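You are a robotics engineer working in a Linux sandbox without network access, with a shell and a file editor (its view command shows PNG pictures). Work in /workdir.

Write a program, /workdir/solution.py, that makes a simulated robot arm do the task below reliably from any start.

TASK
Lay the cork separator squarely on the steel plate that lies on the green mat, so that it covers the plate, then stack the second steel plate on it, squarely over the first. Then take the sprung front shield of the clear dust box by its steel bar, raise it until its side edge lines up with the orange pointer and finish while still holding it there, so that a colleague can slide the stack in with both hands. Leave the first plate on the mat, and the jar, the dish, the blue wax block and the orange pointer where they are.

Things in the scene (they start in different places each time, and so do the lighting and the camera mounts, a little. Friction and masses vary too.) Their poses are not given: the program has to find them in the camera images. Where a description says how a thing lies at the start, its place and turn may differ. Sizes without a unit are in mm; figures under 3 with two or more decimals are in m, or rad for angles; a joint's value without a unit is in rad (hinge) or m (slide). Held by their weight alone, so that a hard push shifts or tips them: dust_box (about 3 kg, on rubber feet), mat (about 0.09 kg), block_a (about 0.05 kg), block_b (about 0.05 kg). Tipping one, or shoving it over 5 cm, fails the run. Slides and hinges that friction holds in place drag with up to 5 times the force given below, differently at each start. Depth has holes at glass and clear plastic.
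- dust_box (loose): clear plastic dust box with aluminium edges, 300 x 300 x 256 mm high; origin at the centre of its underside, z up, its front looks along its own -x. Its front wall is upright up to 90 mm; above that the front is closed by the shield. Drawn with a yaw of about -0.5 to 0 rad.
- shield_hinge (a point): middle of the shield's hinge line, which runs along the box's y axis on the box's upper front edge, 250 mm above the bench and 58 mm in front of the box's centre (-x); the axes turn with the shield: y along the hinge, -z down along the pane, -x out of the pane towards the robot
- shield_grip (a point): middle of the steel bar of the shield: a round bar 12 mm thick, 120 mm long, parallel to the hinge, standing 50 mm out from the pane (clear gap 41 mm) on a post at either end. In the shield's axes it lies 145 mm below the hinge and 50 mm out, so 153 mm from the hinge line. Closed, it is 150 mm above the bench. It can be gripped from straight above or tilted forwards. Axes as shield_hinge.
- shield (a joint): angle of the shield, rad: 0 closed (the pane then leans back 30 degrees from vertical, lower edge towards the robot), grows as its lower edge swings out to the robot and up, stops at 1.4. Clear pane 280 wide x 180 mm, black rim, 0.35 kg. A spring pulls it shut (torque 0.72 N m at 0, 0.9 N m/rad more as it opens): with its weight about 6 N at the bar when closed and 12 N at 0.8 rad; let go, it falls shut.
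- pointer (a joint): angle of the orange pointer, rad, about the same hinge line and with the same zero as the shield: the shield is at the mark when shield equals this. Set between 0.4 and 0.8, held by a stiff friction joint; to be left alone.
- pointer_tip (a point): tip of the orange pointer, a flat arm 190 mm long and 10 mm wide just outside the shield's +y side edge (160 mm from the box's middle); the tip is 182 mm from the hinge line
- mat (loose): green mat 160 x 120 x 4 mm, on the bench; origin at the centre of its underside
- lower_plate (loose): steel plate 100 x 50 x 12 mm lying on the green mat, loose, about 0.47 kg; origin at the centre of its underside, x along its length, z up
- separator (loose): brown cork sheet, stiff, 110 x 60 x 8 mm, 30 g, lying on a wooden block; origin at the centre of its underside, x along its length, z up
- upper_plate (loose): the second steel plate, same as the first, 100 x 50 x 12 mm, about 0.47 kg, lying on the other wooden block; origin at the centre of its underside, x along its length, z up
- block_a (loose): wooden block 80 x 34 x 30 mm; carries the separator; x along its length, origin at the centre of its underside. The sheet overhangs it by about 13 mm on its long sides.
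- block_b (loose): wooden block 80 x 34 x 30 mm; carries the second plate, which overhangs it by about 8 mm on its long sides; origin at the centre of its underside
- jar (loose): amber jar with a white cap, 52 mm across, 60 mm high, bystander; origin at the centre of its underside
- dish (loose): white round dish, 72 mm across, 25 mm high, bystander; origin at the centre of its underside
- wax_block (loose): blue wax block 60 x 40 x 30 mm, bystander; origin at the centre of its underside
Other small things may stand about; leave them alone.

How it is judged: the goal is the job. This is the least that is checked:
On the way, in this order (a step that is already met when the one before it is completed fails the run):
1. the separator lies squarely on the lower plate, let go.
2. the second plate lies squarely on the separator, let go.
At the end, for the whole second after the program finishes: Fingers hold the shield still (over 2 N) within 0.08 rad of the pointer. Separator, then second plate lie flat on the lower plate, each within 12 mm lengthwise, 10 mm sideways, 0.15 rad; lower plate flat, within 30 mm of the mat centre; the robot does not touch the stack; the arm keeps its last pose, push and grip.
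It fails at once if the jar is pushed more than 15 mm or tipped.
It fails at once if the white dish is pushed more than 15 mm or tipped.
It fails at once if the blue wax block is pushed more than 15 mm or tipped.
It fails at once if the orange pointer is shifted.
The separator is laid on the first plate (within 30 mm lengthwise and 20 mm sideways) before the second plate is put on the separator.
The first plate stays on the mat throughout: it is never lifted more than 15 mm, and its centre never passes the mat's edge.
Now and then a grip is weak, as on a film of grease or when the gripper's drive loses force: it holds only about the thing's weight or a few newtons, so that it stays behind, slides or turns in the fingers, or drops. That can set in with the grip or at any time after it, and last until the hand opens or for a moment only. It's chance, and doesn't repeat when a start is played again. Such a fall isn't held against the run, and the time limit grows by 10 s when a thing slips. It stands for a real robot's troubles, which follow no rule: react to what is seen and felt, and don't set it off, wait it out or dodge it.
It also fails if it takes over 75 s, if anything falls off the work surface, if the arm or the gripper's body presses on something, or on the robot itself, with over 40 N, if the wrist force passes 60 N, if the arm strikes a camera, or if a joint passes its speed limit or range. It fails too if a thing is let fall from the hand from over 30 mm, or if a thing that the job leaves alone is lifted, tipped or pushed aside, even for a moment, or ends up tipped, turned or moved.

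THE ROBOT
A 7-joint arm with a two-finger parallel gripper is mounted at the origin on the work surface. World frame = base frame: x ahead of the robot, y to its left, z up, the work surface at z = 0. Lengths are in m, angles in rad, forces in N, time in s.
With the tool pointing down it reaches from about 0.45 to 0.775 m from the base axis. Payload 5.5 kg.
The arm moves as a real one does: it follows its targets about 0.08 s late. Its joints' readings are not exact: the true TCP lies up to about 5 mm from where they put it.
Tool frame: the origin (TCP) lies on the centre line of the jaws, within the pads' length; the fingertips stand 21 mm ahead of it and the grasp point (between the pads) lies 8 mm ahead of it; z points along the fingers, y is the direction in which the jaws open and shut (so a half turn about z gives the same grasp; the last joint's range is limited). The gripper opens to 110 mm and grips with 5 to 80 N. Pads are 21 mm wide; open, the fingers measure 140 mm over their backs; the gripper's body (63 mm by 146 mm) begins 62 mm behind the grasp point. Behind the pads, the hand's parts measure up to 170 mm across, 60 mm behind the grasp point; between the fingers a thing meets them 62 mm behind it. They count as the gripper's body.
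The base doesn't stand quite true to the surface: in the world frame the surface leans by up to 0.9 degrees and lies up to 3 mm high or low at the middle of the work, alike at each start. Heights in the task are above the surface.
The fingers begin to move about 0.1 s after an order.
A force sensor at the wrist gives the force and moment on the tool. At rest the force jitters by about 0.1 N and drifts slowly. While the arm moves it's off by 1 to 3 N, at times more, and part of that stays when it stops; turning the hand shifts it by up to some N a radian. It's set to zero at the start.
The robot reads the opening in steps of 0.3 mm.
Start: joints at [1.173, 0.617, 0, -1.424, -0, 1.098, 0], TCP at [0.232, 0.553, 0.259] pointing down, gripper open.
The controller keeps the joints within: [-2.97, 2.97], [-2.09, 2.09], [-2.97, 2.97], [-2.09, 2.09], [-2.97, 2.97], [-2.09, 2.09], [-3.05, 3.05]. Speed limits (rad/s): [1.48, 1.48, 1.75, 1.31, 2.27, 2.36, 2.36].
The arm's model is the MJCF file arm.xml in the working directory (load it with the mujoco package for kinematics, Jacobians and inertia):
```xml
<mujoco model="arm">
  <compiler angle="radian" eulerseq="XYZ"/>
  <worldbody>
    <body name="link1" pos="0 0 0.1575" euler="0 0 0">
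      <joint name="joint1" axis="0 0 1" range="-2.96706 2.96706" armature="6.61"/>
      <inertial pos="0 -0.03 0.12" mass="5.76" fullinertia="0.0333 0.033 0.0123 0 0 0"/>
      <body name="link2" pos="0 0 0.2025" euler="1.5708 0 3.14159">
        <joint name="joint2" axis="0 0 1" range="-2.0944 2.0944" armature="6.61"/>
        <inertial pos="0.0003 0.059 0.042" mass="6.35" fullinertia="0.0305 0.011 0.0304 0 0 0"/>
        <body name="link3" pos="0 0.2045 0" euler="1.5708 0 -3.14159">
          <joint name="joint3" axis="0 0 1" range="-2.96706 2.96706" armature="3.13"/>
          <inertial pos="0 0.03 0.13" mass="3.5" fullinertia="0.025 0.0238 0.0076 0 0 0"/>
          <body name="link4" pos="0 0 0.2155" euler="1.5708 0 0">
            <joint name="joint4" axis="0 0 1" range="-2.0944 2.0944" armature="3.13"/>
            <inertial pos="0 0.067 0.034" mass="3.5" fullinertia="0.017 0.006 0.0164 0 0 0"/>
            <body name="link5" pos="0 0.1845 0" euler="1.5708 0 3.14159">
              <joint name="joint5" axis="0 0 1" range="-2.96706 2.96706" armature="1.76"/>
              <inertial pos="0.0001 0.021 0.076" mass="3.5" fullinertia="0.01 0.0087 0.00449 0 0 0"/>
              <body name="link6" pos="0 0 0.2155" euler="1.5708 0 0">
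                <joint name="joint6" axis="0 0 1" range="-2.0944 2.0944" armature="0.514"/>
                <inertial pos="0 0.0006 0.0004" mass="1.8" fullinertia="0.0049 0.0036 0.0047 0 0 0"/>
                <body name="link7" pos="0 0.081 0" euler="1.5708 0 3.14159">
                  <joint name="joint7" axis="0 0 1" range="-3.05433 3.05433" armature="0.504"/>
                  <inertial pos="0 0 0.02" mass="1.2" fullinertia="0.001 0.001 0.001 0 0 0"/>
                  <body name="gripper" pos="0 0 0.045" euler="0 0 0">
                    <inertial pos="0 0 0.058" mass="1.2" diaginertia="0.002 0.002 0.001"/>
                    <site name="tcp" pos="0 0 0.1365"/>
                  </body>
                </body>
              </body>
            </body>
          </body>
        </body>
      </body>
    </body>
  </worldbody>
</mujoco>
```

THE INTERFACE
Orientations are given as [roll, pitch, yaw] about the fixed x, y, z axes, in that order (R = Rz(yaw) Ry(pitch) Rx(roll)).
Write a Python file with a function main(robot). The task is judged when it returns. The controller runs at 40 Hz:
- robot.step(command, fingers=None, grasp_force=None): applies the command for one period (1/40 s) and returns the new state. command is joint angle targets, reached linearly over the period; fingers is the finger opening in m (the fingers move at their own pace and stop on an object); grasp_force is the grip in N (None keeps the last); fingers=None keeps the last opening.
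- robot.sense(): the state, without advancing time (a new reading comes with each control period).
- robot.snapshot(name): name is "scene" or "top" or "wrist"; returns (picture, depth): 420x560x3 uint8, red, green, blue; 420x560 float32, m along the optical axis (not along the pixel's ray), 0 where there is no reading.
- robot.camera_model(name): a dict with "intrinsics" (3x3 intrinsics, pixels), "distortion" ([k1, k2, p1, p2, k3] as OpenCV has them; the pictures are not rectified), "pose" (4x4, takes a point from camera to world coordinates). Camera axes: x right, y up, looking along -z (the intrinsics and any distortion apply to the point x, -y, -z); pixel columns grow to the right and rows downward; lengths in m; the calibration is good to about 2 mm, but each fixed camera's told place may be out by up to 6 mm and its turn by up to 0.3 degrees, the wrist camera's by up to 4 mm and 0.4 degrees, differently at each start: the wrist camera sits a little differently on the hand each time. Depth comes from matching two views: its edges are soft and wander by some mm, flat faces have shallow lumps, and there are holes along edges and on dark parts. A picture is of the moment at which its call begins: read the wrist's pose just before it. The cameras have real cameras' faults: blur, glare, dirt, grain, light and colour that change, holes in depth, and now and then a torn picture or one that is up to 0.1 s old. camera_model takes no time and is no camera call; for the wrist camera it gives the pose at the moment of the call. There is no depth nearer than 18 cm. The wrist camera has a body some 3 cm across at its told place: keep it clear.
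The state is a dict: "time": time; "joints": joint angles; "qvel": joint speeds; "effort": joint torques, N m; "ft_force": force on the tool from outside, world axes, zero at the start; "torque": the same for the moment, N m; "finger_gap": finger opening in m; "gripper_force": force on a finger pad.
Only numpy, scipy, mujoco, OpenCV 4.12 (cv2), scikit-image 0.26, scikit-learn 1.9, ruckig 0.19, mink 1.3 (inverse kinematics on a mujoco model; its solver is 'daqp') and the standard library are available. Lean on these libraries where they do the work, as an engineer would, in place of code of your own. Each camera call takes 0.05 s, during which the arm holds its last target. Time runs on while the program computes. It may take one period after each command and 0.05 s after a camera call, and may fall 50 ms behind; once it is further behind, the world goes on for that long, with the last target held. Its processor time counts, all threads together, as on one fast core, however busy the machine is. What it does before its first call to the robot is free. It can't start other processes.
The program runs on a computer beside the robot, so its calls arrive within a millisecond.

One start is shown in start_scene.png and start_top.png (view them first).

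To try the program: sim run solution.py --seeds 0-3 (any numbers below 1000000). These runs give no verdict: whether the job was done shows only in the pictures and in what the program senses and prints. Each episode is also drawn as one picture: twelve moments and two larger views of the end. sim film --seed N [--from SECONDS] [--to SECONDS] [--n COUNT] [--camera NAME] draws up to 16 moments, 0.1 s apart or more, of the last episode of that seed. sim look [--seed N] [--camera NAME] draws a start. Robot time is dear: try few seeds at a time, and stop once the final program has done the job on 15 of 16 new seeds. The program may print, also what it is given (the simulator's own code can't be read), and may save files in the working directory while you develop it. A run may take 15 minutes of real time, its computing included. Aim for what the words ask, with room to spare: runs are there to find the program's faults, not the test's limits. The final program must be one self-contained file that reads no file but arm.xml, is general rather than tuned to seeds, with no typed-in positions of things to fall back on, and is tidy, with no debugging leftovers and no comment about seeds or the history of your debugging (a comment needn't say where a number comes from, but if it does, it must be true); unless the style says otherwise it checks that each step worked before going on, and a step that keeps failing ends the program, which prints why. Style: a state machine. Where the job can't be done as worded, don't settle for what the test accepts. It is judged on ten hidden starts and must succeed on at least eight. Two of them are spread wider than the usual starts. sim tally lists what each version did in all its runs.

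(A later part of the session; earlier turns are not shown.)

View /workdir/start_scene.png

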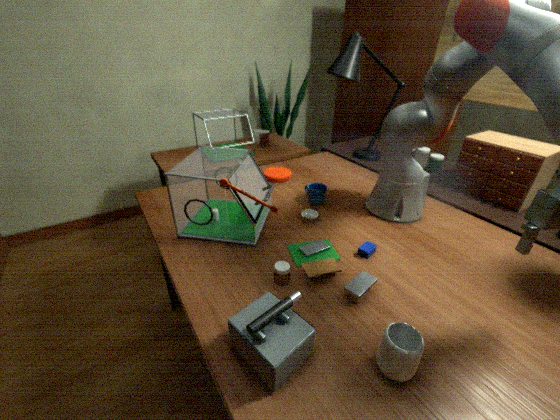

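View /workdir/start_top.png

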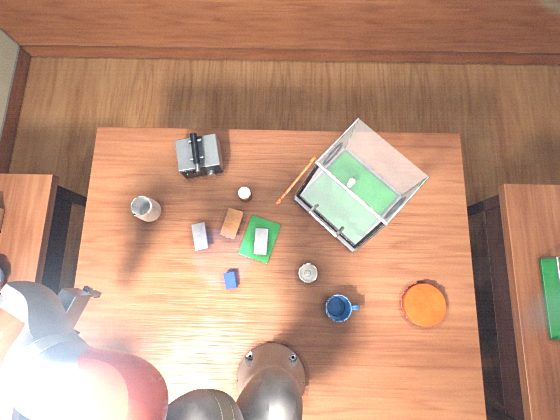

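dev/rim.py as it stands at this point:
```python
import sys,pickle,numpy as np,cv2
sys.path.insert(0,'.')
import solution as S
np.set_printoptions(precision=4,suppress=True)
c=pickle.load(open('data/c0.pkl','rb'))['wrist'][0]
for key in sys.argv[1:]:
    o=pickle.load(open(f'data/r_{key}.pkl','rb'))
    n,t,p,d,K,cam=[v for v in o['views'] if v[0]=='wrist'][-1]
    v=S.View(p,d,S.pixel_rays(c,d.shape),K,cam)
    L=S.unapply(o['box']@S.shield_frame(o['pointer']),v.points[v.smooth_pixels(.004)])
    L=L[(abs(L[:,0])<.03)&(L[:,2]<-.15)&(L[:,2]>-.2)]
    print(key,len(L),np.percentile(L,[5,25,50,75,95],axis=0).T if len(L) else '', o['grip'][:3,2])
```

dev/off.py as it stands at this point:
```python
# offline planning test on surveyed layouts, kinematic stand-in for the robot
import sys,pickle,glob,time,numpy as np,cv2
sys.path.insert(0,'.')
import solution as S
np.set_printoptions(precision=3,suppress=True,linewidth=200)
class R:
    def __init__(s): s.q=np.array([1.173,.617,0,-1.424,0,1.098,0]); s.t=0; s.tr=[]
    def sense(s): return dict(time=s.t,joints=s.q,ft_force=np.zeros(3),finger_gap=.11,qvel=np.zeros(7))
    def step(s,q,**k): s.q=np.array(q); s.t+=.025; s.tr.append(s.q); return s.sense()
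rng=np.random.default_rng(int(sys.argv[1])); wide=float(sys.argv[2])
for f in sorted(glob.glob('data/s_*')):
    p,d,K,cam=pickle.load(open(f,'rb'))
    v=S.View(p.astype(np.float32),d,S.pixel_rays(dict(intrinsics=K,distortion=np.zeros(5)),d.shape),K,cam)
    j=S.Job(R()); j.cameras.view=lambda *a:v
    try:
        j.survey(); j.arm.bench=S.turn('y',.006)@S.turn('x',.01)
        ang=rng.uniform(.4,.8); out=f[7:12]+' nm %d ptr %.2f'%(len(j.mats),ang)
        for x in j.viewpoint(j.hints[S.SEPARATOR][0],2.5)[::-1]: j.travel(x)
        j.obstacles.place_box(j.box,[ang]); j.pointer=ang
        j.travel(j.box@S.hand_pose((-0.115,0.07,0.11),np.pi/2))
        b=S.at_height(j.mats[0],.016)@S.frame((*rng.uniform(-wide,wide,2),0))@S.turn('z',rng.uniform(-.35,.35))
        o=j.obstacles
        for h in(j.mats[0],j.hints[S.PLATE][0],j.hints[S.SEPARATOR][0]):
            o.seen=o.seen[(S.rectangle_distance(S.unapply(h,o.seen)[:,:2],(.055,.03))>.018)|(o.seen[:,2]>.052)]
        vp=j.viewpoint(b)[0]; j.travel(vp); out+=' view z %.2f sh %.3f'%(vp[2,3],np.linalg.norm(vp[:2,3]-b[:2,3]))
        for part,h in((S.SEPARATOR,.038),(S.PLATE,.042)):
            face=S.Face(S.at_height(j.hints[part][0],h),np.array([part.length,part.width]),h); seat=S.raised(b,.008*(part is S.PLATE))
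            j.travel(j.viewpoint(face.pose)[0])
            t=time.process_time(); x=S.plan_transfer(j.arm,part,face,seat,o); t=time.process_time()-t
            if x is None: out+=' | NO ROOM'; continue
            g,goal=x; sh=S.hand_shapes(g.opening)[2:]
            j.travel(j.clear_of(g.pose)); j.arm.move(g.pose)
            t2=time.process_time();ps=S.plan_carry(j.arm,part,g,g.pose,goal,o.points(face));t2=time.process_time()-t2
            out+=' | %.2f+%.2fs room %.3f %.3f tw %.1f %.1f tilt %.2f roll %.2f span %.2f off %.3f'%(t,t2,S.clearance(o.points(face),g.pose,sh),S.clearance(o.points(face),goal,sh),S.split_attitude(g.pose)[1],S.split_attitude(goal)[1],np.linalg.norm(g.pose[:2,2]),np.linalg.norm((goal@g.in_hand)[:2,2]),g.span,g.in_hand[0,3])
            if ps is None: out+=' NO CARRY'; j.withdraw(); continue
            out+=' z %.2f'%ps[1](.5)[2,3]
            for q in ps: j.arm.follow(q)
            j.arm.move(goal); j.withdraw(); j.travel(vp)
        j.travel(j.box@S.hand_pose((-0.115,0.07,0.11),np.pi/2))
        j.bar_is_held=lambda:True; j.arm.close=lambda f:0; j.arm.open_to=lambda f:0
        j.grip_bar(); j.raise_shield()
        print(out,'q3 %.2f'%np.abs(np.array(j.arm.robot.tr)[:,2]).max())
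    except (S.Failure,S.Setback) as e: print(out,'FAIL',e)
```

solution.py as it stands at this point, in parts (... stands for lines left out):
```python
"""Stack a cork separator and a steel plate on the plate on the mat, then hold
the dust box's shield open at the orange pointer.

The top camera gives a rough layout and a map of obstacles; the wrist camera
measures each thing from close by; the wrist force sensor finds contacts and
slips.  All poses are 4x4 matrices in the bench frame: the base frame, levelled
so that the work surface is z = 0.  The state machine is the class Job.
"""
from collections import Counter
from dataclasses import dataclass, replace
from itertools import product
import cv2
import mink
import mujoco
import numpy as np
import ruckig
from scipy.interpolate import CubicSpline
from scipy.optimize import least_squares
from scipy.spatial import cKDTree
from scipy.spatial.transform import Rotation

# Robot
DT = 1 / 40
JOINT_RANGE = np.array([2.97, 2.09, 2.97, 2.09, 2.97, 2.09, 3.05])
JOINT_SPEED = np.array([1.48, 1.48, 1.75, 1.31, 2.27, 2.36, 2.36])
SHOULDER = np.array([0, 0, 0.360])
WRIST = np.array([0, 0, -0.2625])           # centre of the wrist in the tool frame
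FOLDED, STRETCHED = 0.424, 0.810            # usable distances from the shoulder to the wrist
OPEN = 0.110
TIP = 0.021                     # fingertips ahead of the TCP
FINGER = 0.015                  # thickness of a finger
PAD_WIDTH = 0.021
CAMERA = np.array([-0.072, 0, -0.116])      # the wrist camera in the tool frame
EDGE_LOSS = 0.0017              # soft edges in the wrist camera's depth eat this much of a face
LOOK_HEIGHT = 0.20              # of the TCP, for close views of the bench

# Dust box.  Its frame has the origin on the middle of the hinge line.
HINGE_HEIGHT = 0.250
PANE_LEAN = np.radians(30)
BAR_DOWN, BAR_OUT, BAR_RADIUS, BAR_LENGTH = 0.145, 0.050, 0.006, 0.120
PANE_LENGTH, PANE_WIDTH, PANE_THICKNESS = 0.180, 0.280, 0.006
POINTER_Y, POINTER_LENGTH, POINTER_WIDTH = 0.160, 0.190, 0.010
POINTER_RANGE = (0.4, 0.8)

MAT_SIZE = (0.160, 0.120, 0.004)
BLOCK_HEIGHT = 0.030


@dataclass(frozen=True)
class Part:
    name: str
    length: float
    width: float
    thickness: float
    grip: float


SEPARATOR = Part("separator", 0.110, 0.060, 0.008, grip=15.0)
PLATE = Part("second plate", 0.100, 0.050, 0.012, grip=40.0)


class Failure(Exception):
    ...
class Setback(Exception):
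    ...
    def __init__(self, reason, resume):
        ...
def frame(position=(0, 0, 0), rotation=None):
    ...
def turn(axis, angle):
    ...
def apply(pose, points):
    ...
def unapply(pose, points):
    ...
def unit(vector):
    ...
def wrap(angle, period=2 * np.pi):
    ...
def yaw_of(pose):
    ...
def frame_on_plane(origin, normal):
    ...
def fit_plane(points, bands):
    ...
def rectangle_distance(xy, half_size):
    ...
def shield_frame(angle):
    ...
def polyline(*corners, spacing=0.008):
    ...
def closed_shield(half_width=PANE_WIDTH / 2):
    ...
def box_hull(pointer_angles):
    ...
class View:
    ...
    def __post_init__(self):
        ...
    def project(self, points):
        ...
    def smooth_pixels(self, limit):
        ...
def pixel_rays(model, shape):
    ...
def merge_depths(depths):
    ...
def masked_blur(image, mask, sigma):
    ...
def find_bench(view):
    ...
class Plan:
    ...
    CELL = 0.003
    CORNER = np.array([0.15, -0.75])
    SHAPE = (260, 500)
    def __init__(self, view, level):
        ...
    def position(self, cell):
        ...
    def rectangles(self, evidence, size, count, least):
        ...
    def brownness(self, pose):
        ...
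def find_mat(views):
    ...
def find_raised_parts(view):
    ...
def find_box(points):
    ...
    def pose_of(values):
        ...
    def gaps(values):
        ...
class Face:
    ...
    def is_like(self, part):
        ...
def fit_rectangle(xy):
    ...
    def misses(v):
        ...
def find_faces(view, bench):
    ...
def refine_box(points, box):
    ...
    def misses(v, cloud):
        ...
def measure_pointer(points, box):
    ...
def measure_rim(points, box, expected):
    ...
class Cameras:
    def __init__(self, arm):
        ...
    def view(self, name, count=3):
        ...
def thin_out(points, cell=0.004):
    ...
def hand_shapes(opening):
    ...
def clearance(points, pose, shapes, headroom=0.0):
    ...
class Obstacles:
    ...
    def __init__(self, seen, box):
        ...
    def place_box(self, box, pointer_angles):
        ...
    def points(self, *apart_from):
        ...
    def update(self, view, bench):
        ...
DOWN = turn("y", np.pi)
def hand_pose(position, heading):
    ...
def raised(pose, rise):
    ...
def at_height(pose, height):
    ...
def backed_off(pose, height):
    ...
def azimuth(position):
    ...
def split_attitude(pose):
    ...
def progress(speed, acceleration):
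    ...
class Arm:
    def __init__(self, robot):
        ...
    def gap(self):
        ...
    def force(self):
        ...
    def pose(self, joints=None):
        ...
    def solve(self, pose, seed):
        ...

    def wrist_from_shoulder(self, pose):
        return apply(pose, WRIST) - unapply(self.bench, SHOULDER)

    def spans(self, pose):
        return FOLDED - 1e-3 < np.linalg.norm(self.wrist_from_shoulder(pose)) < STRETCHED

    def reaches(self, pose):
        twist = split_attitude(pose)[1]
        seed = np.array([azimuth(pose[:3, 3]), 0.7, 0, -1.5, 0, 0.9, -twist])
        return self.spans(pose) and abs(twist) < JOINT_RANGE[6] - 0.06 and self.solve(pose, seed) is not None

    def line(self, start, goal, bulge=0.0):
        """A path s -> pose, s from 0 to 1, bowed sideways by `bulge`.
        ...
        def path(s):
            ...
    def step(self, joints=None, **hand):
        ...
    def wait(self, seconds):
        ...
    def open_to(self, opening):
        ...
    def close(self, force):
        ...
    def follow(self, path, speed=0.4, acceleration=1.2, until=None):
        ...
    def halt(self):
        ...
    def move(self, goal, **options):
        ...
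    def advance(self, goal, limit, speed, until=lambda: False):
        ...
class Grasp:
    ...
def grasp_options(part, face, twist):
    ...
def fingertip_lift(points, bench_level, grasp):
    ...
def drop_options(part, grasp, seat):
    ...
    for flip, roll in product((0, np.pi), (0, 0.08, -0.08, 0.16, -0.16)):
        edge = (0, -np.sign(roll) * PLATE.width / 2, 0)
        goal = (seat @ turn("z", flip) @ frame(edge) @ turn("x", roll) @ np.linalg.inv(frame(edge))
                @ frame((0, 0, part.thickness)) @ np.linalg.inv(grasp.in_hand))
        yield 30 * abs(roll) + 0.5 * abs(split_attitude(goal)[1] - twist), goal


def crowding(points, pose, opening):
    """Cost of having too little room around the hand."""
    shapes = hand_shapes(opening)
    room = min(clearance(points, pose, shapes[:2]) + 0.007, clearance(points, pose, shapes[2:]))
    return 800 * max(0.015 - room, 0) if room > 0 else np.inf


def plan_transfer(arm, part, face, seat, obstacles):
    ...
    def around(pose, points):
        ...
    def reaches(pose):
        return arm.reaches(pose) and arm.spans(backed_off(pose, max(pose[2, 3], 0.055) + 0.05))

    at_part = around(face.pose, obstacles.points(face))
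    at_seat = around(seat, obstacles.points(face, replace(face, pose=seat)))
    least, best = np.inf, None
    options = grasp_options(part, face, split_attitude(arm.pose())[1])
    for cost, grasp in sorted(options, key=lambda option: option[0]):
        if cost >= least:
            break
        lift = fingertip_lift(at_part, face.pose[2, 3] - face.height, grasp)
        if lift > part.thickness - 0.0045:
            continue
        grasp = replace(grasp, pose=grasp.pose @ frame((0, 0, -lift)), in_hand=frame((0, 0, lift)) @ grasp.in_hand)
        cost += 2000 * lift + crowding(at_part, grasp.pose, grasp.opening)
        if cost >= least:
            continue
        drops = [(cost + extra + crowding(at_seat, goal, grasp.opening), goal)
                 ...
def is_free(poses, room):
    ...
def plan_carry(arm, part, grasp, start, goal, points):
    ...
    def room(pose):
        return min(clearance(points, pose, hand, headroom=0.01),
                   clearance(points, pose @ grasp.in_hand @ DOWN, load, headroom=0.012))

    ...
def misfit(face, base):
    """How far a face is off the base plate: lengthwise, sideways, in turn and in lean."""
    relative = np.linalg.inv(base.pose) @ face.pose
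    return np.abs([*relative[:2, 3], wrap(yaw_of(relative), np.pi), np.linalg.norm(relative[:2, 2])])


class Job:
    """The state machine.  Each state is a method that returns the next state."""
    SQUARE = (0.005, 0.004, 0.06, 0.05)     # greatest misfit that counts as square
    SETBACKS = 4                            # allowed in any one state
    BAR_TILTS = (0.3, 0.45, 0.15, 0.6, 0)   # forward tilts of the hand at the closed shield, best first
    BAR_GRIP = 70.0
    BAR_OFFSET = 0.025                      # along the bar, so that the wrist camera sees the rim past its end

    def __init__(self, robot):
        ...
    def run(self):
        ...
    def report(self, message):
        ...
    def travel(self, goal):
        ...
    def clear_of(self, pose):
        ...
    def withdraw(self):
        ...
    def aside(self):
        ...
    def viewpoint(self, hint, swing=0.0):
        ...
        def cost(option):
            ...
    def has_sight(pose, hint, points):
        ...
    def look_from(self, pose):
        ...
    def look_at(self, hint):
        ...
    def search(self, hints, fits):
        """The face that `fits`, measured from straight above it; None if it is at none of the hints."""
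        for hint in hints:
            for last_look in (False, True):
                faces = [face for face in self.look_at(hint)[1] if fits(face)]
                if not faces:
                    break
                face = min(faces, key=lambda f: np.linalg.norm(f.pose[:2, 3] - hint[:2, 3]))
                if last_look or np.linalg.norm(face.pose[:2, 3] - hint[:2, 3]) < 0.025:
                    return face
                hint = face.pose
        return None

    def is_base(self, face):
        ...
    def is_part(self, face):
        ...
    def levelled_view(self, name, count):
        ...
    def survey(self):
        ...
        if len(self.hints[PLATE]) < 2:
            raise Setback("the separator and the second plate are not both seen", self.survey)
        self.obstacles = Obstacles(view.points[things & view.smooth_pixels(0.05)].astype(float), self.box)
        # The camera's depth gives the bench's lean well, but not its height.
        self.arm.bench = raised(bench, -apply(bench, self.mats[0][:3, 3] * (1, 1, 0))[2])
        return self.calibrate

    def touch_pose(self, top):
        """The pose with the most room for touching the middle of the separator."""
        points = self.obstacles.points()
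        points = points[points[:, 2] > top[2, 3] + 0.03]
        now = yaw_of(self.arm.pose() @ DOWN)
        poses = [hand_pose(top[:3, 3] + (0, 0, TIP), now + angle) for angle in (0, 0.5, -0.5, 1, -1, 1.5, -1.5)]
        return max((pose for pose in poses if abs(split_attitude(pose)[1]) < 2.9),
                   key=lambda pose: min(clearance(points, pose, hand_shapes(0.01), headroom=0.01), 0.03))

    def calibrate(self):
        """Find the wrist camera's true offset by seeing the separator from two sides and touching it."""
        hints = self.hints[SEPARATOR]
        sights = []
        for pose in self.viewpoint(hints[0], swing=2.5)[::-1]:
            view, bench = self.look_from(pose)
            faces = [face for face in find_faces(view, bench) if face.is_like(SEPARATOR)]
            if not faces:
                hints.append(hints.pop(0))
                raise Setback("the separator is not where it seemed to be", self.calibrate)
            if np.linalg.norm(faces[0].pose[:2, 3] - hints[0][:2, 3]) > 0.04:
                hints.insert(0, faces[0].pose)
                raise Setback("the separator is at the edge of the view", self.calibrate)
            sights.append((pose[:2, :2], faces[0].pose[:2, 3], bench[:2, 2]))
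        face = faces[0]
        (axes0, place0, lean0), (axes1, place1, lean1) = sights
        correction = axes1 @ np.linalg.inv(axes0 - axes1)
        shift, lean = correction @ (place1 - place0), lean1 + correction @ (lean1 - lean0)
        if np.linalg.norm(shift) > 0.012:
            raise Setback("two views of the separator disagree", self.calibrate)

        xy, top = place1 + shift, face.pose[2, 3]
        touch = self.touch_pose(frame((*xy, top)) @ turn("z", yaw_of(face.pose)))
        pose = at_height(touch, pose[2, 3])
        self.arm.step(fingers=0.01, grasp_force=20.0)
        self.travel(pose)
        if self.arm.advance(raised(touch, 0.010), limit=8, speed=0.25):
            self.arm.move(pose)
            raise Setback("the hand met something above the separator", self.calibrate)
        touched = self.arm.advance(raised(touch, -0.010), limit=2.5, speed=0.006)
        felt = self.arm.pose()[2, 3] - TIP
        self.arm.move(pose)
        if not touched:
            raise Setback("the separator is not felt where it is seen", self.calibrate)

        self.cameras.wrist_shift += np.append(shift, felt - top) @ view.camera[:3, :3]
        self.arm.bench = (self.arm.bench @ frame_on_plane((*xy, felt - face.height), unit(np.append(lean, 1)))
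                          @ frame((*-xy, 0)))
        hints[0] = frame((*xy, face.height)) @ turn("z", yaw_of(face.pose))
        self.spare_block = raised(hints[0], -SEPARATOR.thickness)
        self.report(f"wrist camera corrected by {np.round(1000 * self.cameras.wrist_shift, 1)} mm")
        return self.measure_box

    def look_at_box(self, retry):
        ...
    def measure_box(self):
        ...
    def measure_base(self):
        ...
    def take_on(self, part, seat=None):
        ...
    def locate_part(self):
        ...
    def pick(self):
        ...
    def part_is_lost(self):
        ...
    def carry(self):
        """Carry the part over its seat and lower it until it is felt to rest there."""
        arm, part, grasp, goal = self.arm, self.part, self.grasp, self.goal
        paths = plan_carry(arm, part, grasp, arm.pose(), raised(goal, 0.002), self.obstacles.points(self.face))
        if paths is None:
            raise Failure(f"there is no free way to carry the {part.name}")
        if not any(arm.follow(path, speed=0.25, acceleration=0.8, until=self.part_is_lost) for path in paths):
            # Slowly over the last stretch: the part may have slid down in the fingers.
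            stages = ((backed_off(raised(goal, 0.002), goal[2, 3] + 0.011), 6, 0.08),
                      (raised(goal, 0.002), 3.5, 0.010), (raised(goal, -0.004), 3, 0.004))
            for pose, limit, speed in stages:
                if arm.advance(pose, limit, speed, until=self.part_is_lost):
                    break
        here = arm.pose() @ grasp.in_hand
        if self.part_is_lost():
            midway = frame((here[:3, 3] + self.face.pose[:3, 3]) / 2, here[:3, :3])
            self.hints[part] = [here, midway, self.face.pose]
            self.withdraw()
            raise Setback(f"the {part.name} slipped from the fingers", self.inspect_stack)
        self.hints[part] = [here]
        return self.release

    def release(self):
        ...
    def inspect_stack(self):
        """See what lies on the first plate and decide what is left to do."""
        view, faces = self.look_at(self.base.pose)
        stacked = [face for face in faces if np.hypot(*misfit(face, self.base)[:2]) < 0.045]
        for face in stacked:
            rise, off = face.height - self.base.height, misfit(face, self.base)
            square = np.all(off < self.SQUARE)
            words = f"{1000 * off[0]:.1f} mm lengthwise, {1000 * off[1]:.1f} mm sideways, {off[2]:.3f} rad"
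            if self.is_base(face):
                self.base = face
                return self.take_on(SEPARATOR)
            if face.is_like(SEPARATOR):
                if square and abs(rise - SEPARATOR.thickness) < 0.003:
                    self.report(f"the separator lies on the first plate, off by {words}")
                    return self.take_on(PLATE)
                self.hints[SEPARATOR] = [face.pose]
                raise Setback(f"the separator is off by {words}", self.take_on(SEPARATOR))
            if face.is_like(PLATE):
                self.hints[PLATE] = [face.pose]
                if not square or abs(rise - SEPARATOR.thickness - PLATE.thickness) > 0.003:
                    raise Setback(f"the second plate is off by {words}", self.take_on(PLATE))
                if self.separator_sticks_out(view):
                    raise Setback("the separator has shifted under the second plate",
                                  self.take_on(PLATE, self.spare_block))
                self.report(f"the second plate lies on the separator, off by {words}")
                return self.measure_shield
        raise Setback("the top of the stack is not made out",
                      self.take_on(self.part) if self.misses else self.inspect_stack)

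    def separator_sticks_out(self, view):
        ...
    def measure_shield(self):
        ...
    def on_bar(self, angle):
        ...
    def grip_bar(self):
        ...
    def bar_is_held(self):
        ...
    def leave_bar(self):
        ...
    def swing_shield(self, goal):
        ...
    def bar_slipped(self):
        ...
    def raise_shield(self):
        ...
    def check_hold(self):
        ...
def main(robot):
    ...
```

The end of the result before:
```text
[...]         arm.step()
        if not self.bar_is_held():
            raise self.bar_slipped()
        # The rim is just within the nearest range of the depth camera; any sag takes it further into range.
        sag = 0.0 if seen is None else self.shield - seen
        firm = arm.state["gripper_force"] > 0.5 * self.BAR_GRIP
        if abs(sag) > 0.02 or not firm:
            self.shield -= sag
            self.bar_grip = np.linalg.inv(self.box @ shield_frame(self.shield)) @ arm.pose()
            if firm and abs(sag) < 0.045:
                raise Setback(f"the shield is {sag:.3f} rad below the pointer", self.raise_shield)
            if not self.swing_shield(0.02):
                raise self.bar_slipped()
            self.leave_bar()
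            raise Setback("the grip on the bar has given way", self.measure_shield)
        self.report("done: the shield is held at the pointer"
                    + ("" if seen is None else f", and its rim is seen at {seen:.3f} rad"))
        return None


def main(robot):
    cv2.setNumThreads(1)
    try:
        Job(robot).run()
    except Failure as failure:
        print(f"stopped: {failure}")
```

```bash
cd /workdir; python - <<'E'
s=open('solution.py').read()
def rep(a,b,n=1):
    global s
    assert s.count(a)==n,(s.count(a),a)
    s=s.replace(a,b)
def between(a,b,new):
    global s
    assert s.count(a)==1,a
    i=s.index(a); j=s.index(b,i); s=s[:i]+new+s[j:]
rep("        if not touched:\n","        if not touched or abs(felt - top) > 0.008:\n")
between("            # Slowly over the last stretch","        here = arm.pose()",'''            # Slowly over the last stretch: the part may have slid down in the fingers.
            # Only a push felt at a slow pace is taken for the part resting on something.
            arm.advance(backed_off(raised(goal, 0.002), goal[2, 3] + 0.011), 6, 0.08, until=self.part_is_lost)
            for rise, limit, speed in ((0.002, 3.5, 0.010), (-0.004, 3, 0.004)):
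                if arm.advance(raised(goal, rise), limit, speed, until=self.part_is_lost):
                    break
''')
between("        stacked = [face","            square =",'''        for face in sorted(faces, key=lambda f: np.hypot(*misfit(f, self.base)[:2])):
            rise, off = face.height - self.base.height, misfit(face, self.base)
''')
rep("            if face.is_like(PLATE):\n                self.hints","            if face.is_like(PLATE) and np.hypot(*off[:2]) < 0.045:\n                self.hints")
rep("SETBACKS = 4 ","SETBACKS = 5 ")
rep('''    """The state machine.  Each state is a method that returns the next state."""
''','''    """The state machine.  Each state is a method that returns the next state, or raises a Setback.

    survey -> calibrate -> measure_box -> measure_base
    -> for each part: locate_part -> pick -> carry -> release -> inspect_stack
    -> measure_shield -> grip_bar -> raise_shield -> check_hold
    """
''')
rep('''The top camera gives a rough layout and a map of obstacles; the wrist camera
measures''','''The fixed cameras give a rough layout and a map of obstacles; the wrist camera
measures''')
between("OPEN = 0.110\n","\n# Dust box",'''OPEN = 0.110
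TIP = 0.021                                 # fingertips ahead of the TCP
FINGER = 0.015                              # thickness of a finger
PAD_WIDTH = 0.021
CAMERA = np.array([-0.072, 0, -0.116])      # the wrist camera in the tool frame
EDGE_LOSS = 0.0017                          # what the wrist camera's soft depth takes off a face's edge
LOOK_HEIGHT = 0.20                          # of the TCP, for close views of the bench
''')
rep("MAT_SIZE = (0.160","# Things on the bench\nMAT_SIZE = (0.160")
rep("    grip: float\n","    grip: float                 # N\n")
rep('''    def touch_pose(self, top):
        """The pose with the most room for touching the middle of the separator."""
        points = self.obstacles.points()
        points = points[points[:, 2] > top[2, 3] + 0.03]''','''    def touch_pose(self, spot):
        """The pose with the most room for putting the fingertips on a spot."""
        points = self.obstacles.points()
        points = points[points[:, 2] > spot[2] + 0.03]''')
rep("hand_pose(top[:3, 3] + (0, 0, TIP)","hand_pose(spot + (0, 0, TIP)")
rep('''self.touch_pose(frame((*xy, top)) @ turn("z", yaw_of(face.pose)))''','''self.touch_pose(np.append(xy, top))''')
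rep('''        correction = axes1 @''','''        # The camera's errors turn with the hand, while the separator and the bench stay put.
        correction = axes1 @''')
rep("measured from straight above it;","measured from close above it;")
open('solution.py','w').write(s)
E
python -c "import solution"; sim run solution.py --seeds 100-107
```

```text
seed 100: ran (55.09 s, 0.59 s of it while the program computed)
  peaks (forces smoothed over 0.04 s; joint_speed as a share of its limit): {'wrist_N': 11.1, 'joint_speed': 0.8}
  printed:
    [  9.7 s] wrist camera corrected by [-0.5  1.1  0.3] mm
    [ 11.6 s] the pointer stands at 0.793 rad
    [ 25.5 s] the separator lies on the first plate, off by 0.2 mm lengthwise, 0.2 mm sideways, 0.003 rad
    [ 31.6 s] carry: the second plate slipped from the fingers
    [ 33.4 s] the separator lies on the first plate, off by 0.2 mm lengthwise, 0.0 mm sideways, 0.002 rad
    [ 45.4 s] the second plate lies on the separator, off by 0.5 mm lengthwise, 0.0 mm sideways, 0.001 rad
    [ 47.0 s] the pointer stands at 0.787 rad
    [ 53.8 s] done: the shield is held at the pointer, and its rim is seen at 0.793 rad
seed 101: ran (46.75 s, 0.6 s of it while the program computed)
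  peaks (forces smoothed over 0.04 s; joint_speed as a share of its limit): {'wrist_N': 10.5, 'joint_speed': 0.8}
  printed:
    [ 10.4 s] wrist camera corrected by [-0.8  0.6 -2.3] mm
    [ 12.8 s] the pointer stands at 0.508 rad
    [ 25.3 s] the separator lies on the first plate, off by 0.1 mm lengthwise, 0.1 mm sideways, 0.013 rad
    [ 37.6 s] the second plate lies on the separator, off by 0.2 mm lengthwise, 0.1 mm sideways, 0.015 rad
    [ 39.4 s] the pointer stands at 0.510 rad
    [ 45.5 s] done: the shield is held at the pointer, and its rim is seen at 0.513 rad
seed 102: ran (60.86 s, 1.11 s of it while the program computed)
  peaks (forces smoothed over 0.04 s; joint_speed as a share of its limit): {'wrist_N': 10.54, 'joint_speed': 0.8}
  printed:
    [  8.8 s] wrist camera corrected by [-0.4 -4.   2.9] mm
    [ 10.6 s] the pointer stands at 0.674 rad
    [ 33.2 s] the separator lies on the first plate, off by 1.5 mm lengthwise, 0.2 mm sideways, 0.002 rad
    [ 50.7 s] the second plate lies on the separator, off by 0.3 mm lengthwise, 0.0 mm sideways, 0.001 rad
    [ 53.1 s] the pointer stands at 0.676 rad
    [ 59.6 s] done: the shield is held at the pointer, and its rim is seen at 0.685 rad
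seed 103: ran (49.98 s, 0.61 s of it while the program computed)
  peaks (forces smoothed over 0.04 s; joint_speed as a share of its limit): {'wrist_N': 9.93, 'joint_speed': 0.8}
  printed:
    [  9.9 s] wrist camera corrected by [-2.5  0.4  0.5] mm
    [ 11.8 s] the pointer stands at 0.730 rad
    [ 27.4 s] the separator lies on the first plate, off by 0.1 mm lengthwise, 0.1 mm sideways, 0.002 rad
    [ 39.6 s] the second plate lies on the separator, off by 0.3 mm lengthwise, 0.1 mm sideways, 0.008 rad
    [ 42.1 s] the pointer stands at 0.743 rad
    [ 48.7 s] done: the shield is held at the pointer, and its rim is seen at 0.750 rad
seed 104: ran (53.79 s, 0.62 s of it while the program computed)
  peaks (forces smoothed over 0.04 s; joint_speed as a share of its limit): {'wrist_N': 10.9, 'joint_speed': 0.8}
  printed:
    [ 10.1 s] wrist camera corrected by [ 0.1  0.4 -1. ] mm
    [ 12.3 s] the pointer stands at 0.559 rad
    [ 20.1 s] carry: the separator slipped from the fingers
    [ 33.8 s] the separator lies on the first plate, off by 0.1 mm lengthwise, 0.3 mm sideways, 0.005 rad
    [ 44.5 s] the second plate lies on the separator, off by 0.2 mm lengthwise, 0.1 mm sideways, 0.005 rad
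    [ 46.3 s] the pointer stands at 0.547 rad
    [ 52.5 s] done: the shield is held at the pointer, and its rim is seen at 0.554 rad
seed 105: ran (45.95 s, 0.6 s of it while the program computed)
  peaks (forces smoothed over 0.04 s; joint_speed as a share of its limit): {'wrist_N': 11.72, 'joint_speed': 0.8}
  printed:
    [ 10.1 s] wrist camera corrected by [-4.  -2.1 -1.7] mm
    [ 12.1 s] the pointer stands at 0.556 rad
    [ 24.5 s] the separator lies on the first plate, off by 0.2 mm lengthwise, 0.1 mm sideways, 0.001 rad
    [ 36.8 s] the second plate lies on the separator, off by 0.6 mm lengthwise, 0.0 mm sideways, 0.001 rad
    [ 38.5 s] the pointer stands at 0.562 rad
    [ 44.6 s] done: the shield is held at the pointer, and its rim is seen at 0.568 rad
seed 106: ran (57.96 s, 0.76 s of it while the program computed)
  peaks (forces smoothed over 0.04 s; joint_speed as a share of its limit): {'wrist_N': 11.55, 'joint_speed': 0.8}
  printed:
    [ 10.2 s] wrist camera corrected by [-0.6 -1.5 -1.9] mm
    [ 12.1 s] the pointer stands at 0.780 rad
    [ 30.7 s] the separator lies on the first plate, off by 0.9 mm lengthwise, 0.9 mm sideways, 0.006 rad
    [ 47.5 s] the second plate lies on the separator, off by 1.8 mm lengthwise, 0.7 mm sideways, 0.001 rad
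    [ 49.9 s] the pointer stands at 0.780 rad
    [ 56.7 s] done: the shield is held at the pointer, and its rim is seen at 0.782 rad
seed 107: ran (49.92 s, 0.92 s of it while the program computed)
  peaks (forces smoothed over 0.04 s; joint_speed as a share of its limit): {'wrist_N': 10.75, 'joint_speed': 0.8}
  printed:
    [  9.9 s] wrist camera corrected by [-1.  -2.3 -0.8] mm
    [ 11.8 s] the pointer stands at 0.599 rad
    [ 26.6 s] the separator lies on the first plate, off by 0.4 mm lengthwise, 0.5 mm sideways, 0.001 rad
    [ 40.5 s] the second plate lies on the separator, off by 0.5 mm lengthwise, 0.4 mm sideways, 0.008 rad
    [ 42.4 s] the pointer stands at 0.595 rad
    [ 48.6 s] done: the shield is held at the pointer, and its rim is seen at 0.598 rad
seed 100 drawn, picture: /workdir/pics/film_57_100.png
seed 101 drawn, picture: /workdir/pics/film_57_101.png
seed 102 drawn, picture: /workdir/pics/film_57_102.png
seed 103 drawn, picture: /workdir/pics/film_57_103.png
seed 104 drawn, picture: /workdir/pics/film_57_104.png
seed 105 drawn, picture: /workdir/pics/film_57_105.png
seed 106 drawn, picture: /workdir/pics/film_57_106.png
seed 107 drawn, picture: /workdir/pics/film_57_107.png
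8 run
```

View /workdir/pics/film_57_102.png

View /workdir/pics/film_57_106.png

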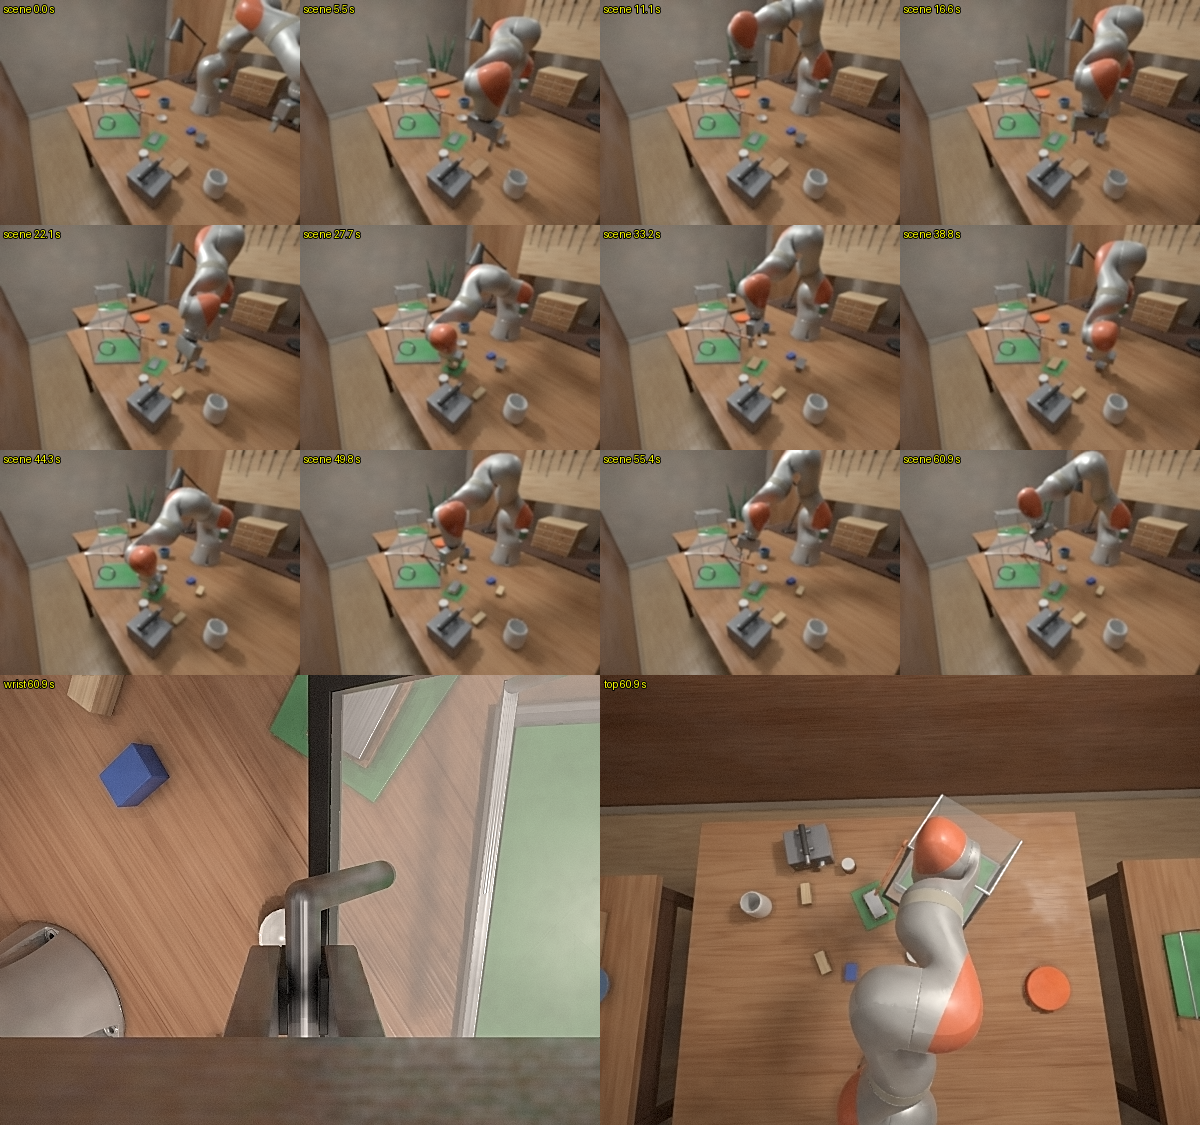

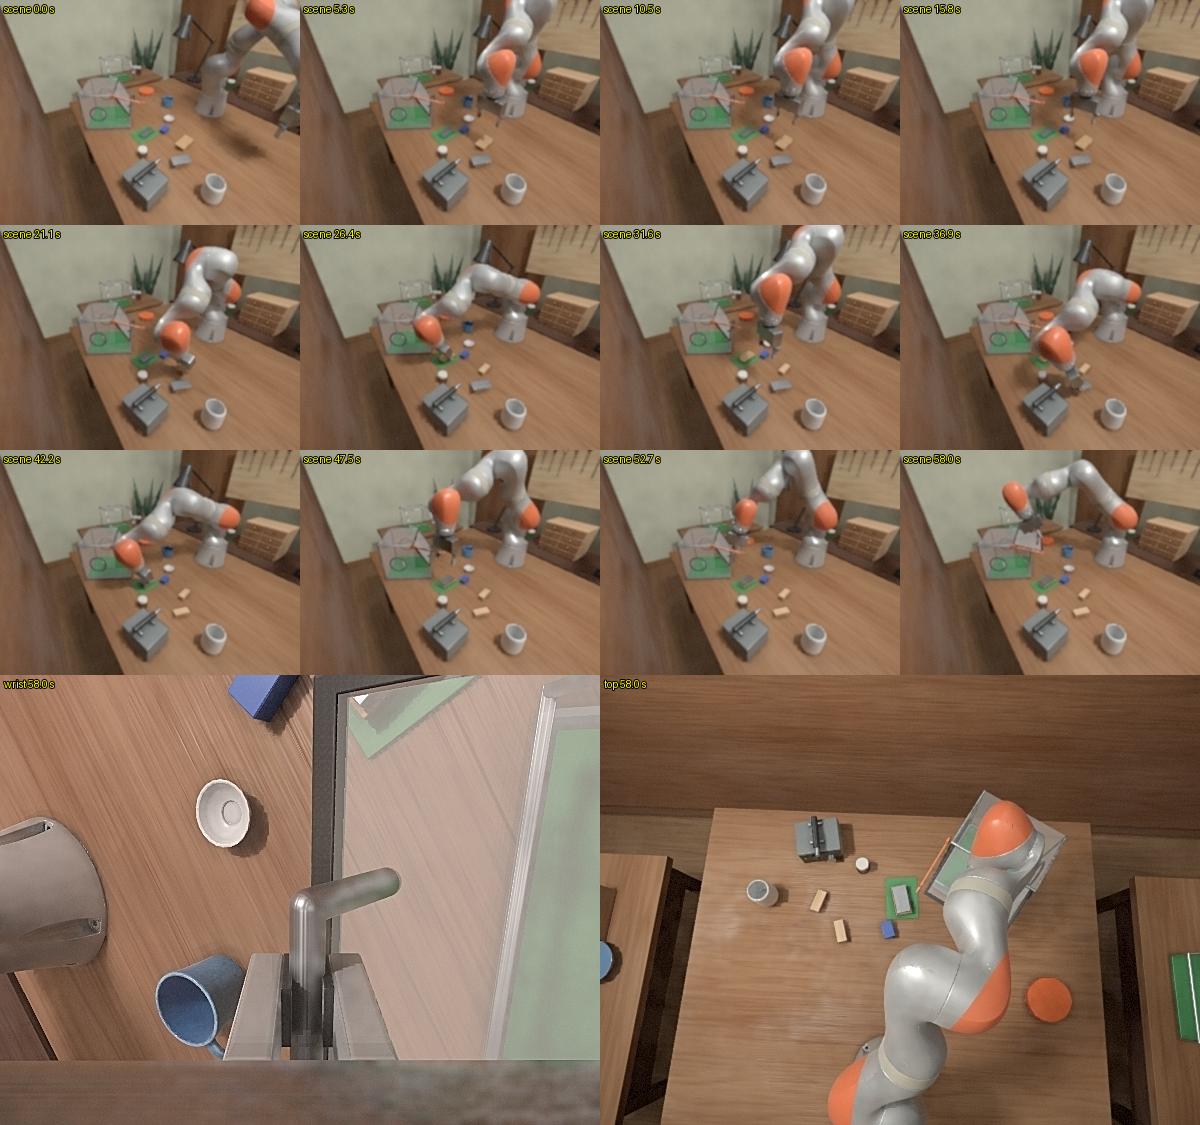

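```bash
cd /workdir; python - <<'E'
s=open('solution.py').read()
def rep(a,b,n=1):
    global s
    assert s.count(a)==n,(s.count(a),a)
    s=s.replace(a,b)
rep("FOLDED, STRETCHED =","UPPER_ARM, FOREARM, FOREARM_RADIUS = 0.420, 0.400, 0.095\nFOLDED, STRETCHED =")
rep('''    def reaches(self, pose):
        twist =''','''    def forearm_room(self, points, pose):
        """Room between the points and the forearm, with the elbow up."""
        reach = self.wrist_from_shoulder(pose)
        distance, along = np.linalg.norm(reach), unit(reach)
        cos = min((FOREARM ** 2 + distance ** 2 - UPPER_ARM ** 2) / (2 * FOREARM * distance), 1)
        to_elbow = -cos * along + np.sqrt(1 - cos ** 2) * unit((0, 0, 1) - along[2] * along)
        offsets = points[points[:, 2] > 0.1] - apply(pose, WRIST)
        offsets -= np.clip(offsets @ to_elbow, 0, FOREARM)[:, None] * to_elbow
        return np.linalg.norm(offsets, axis=1).min(initial=1) - FOREARM_RADIUS

    def reaches(self, pose):
        twist =''')
rep("def crowding(points, pose, opening):","def crowding(arm, points, pose, opening):")
rep("around the hand.\"\"\"","around the hand and the forearm.\"\"\"")
rep("clearance(points, pose, shapes[2:]))\n","clearance(points, pose, shapes[2:]),\n               arm.forearm_room(points, pose))\n")
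rep("crowding(at_part","crowding(arm, at_part");rep("crowding(at_seat","crowding(arm, at_seat")
rep("return min(clearance(points, pose, hand, headroom=0.01),","return min(clearance(points, pose, hand, headroom=0.01), arm.forearm_room(points, pose),")
open('solution.py','w').write(s)
s=open('dev/off.py').read()
s=s.replace("            if ps is None:","            out+=' fa %.3f'%j.arm.forearm_room(o.points(),goal)\n            if ps is None:")
open('dev/off.py','w').write(s)
E
python - <<'E'
import sys;sys.path.insert(0,'/workdir');import os;os.chdir('/workdir')
import solution as S,numpy as np
class R:
    def sense(s): return dict(joints=np.array([.2,1.1,0,-1.1,0,1.4,0]))
a=S.Arm(R());p=a.pose();d=a.configuration.data
print('elbow point should give -radius:',a.forearm_room(d.body('link4').xpos[None].copy(),p))
E
for i in 1 2 3 4; do (for k in 0 4 8; do OMP_NUM_THREADS=1 python dev/off.py $((i+k)) .045; done) > /tmp/o$i & done; wait; cat /tmp/o? | wc -l; cat /tmp/o? | grep -E "FAIL|NO | z 0.1[4-9]|room 0.00| 0.00[0-9] tw|fa 0.0[01]"; awk 'length>120' solution.py
```

```text
elbow point should give -radius: -0.0949994374335266
288
35224 nm 4 ptr 0.41 view z 0.20 sh 0.000 | 0.03+0.12s room 0.050 0.021 tw -0.9 0.5 tilt 0.00 roll 0.00 span 0.06 off -0.012 fa 0.078 z 0.14 | 0.03+0.02s room 0.050 0.021 tw -0.5 -2.6 tilt 0.00 roll 0.00 span 0.05 off 0.012 fa 0.085 z 0.08 q3 0.07
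35224 nm 4 ptr 0.79 view z 0.20 sh 0.045 | 0.48+0.04s room 0.050 0.008 tw -0.8 -2.9 tilt 0.48 roll 0.00 span 0.06 off 0.010 fa 0.023 z 0.08 | 0.30+0.02s room 0.050 0.018 tw 1.1 1.8 tilt 0.25 roll 0.00 span 0.10 off 0.002 fa 0.044 z 0.08 q3 0.05
32267 nm 4 ptr 0.52 view z 0.20 sh 0.045 | 0.51+0.17s room 0.050 0.011 tw -0.2 -2.4 tilt 0.00 roll 0.16 span 0.06 off -0.012 fa 0.056 z 0.14 | 0.46+0.08s room 0.050 0.022 tw 1.0 2.4 tilt 0.48 roll 0.00 span 0.10 off 0.003 fa 0.090 z 0.10 q3 0.06
```

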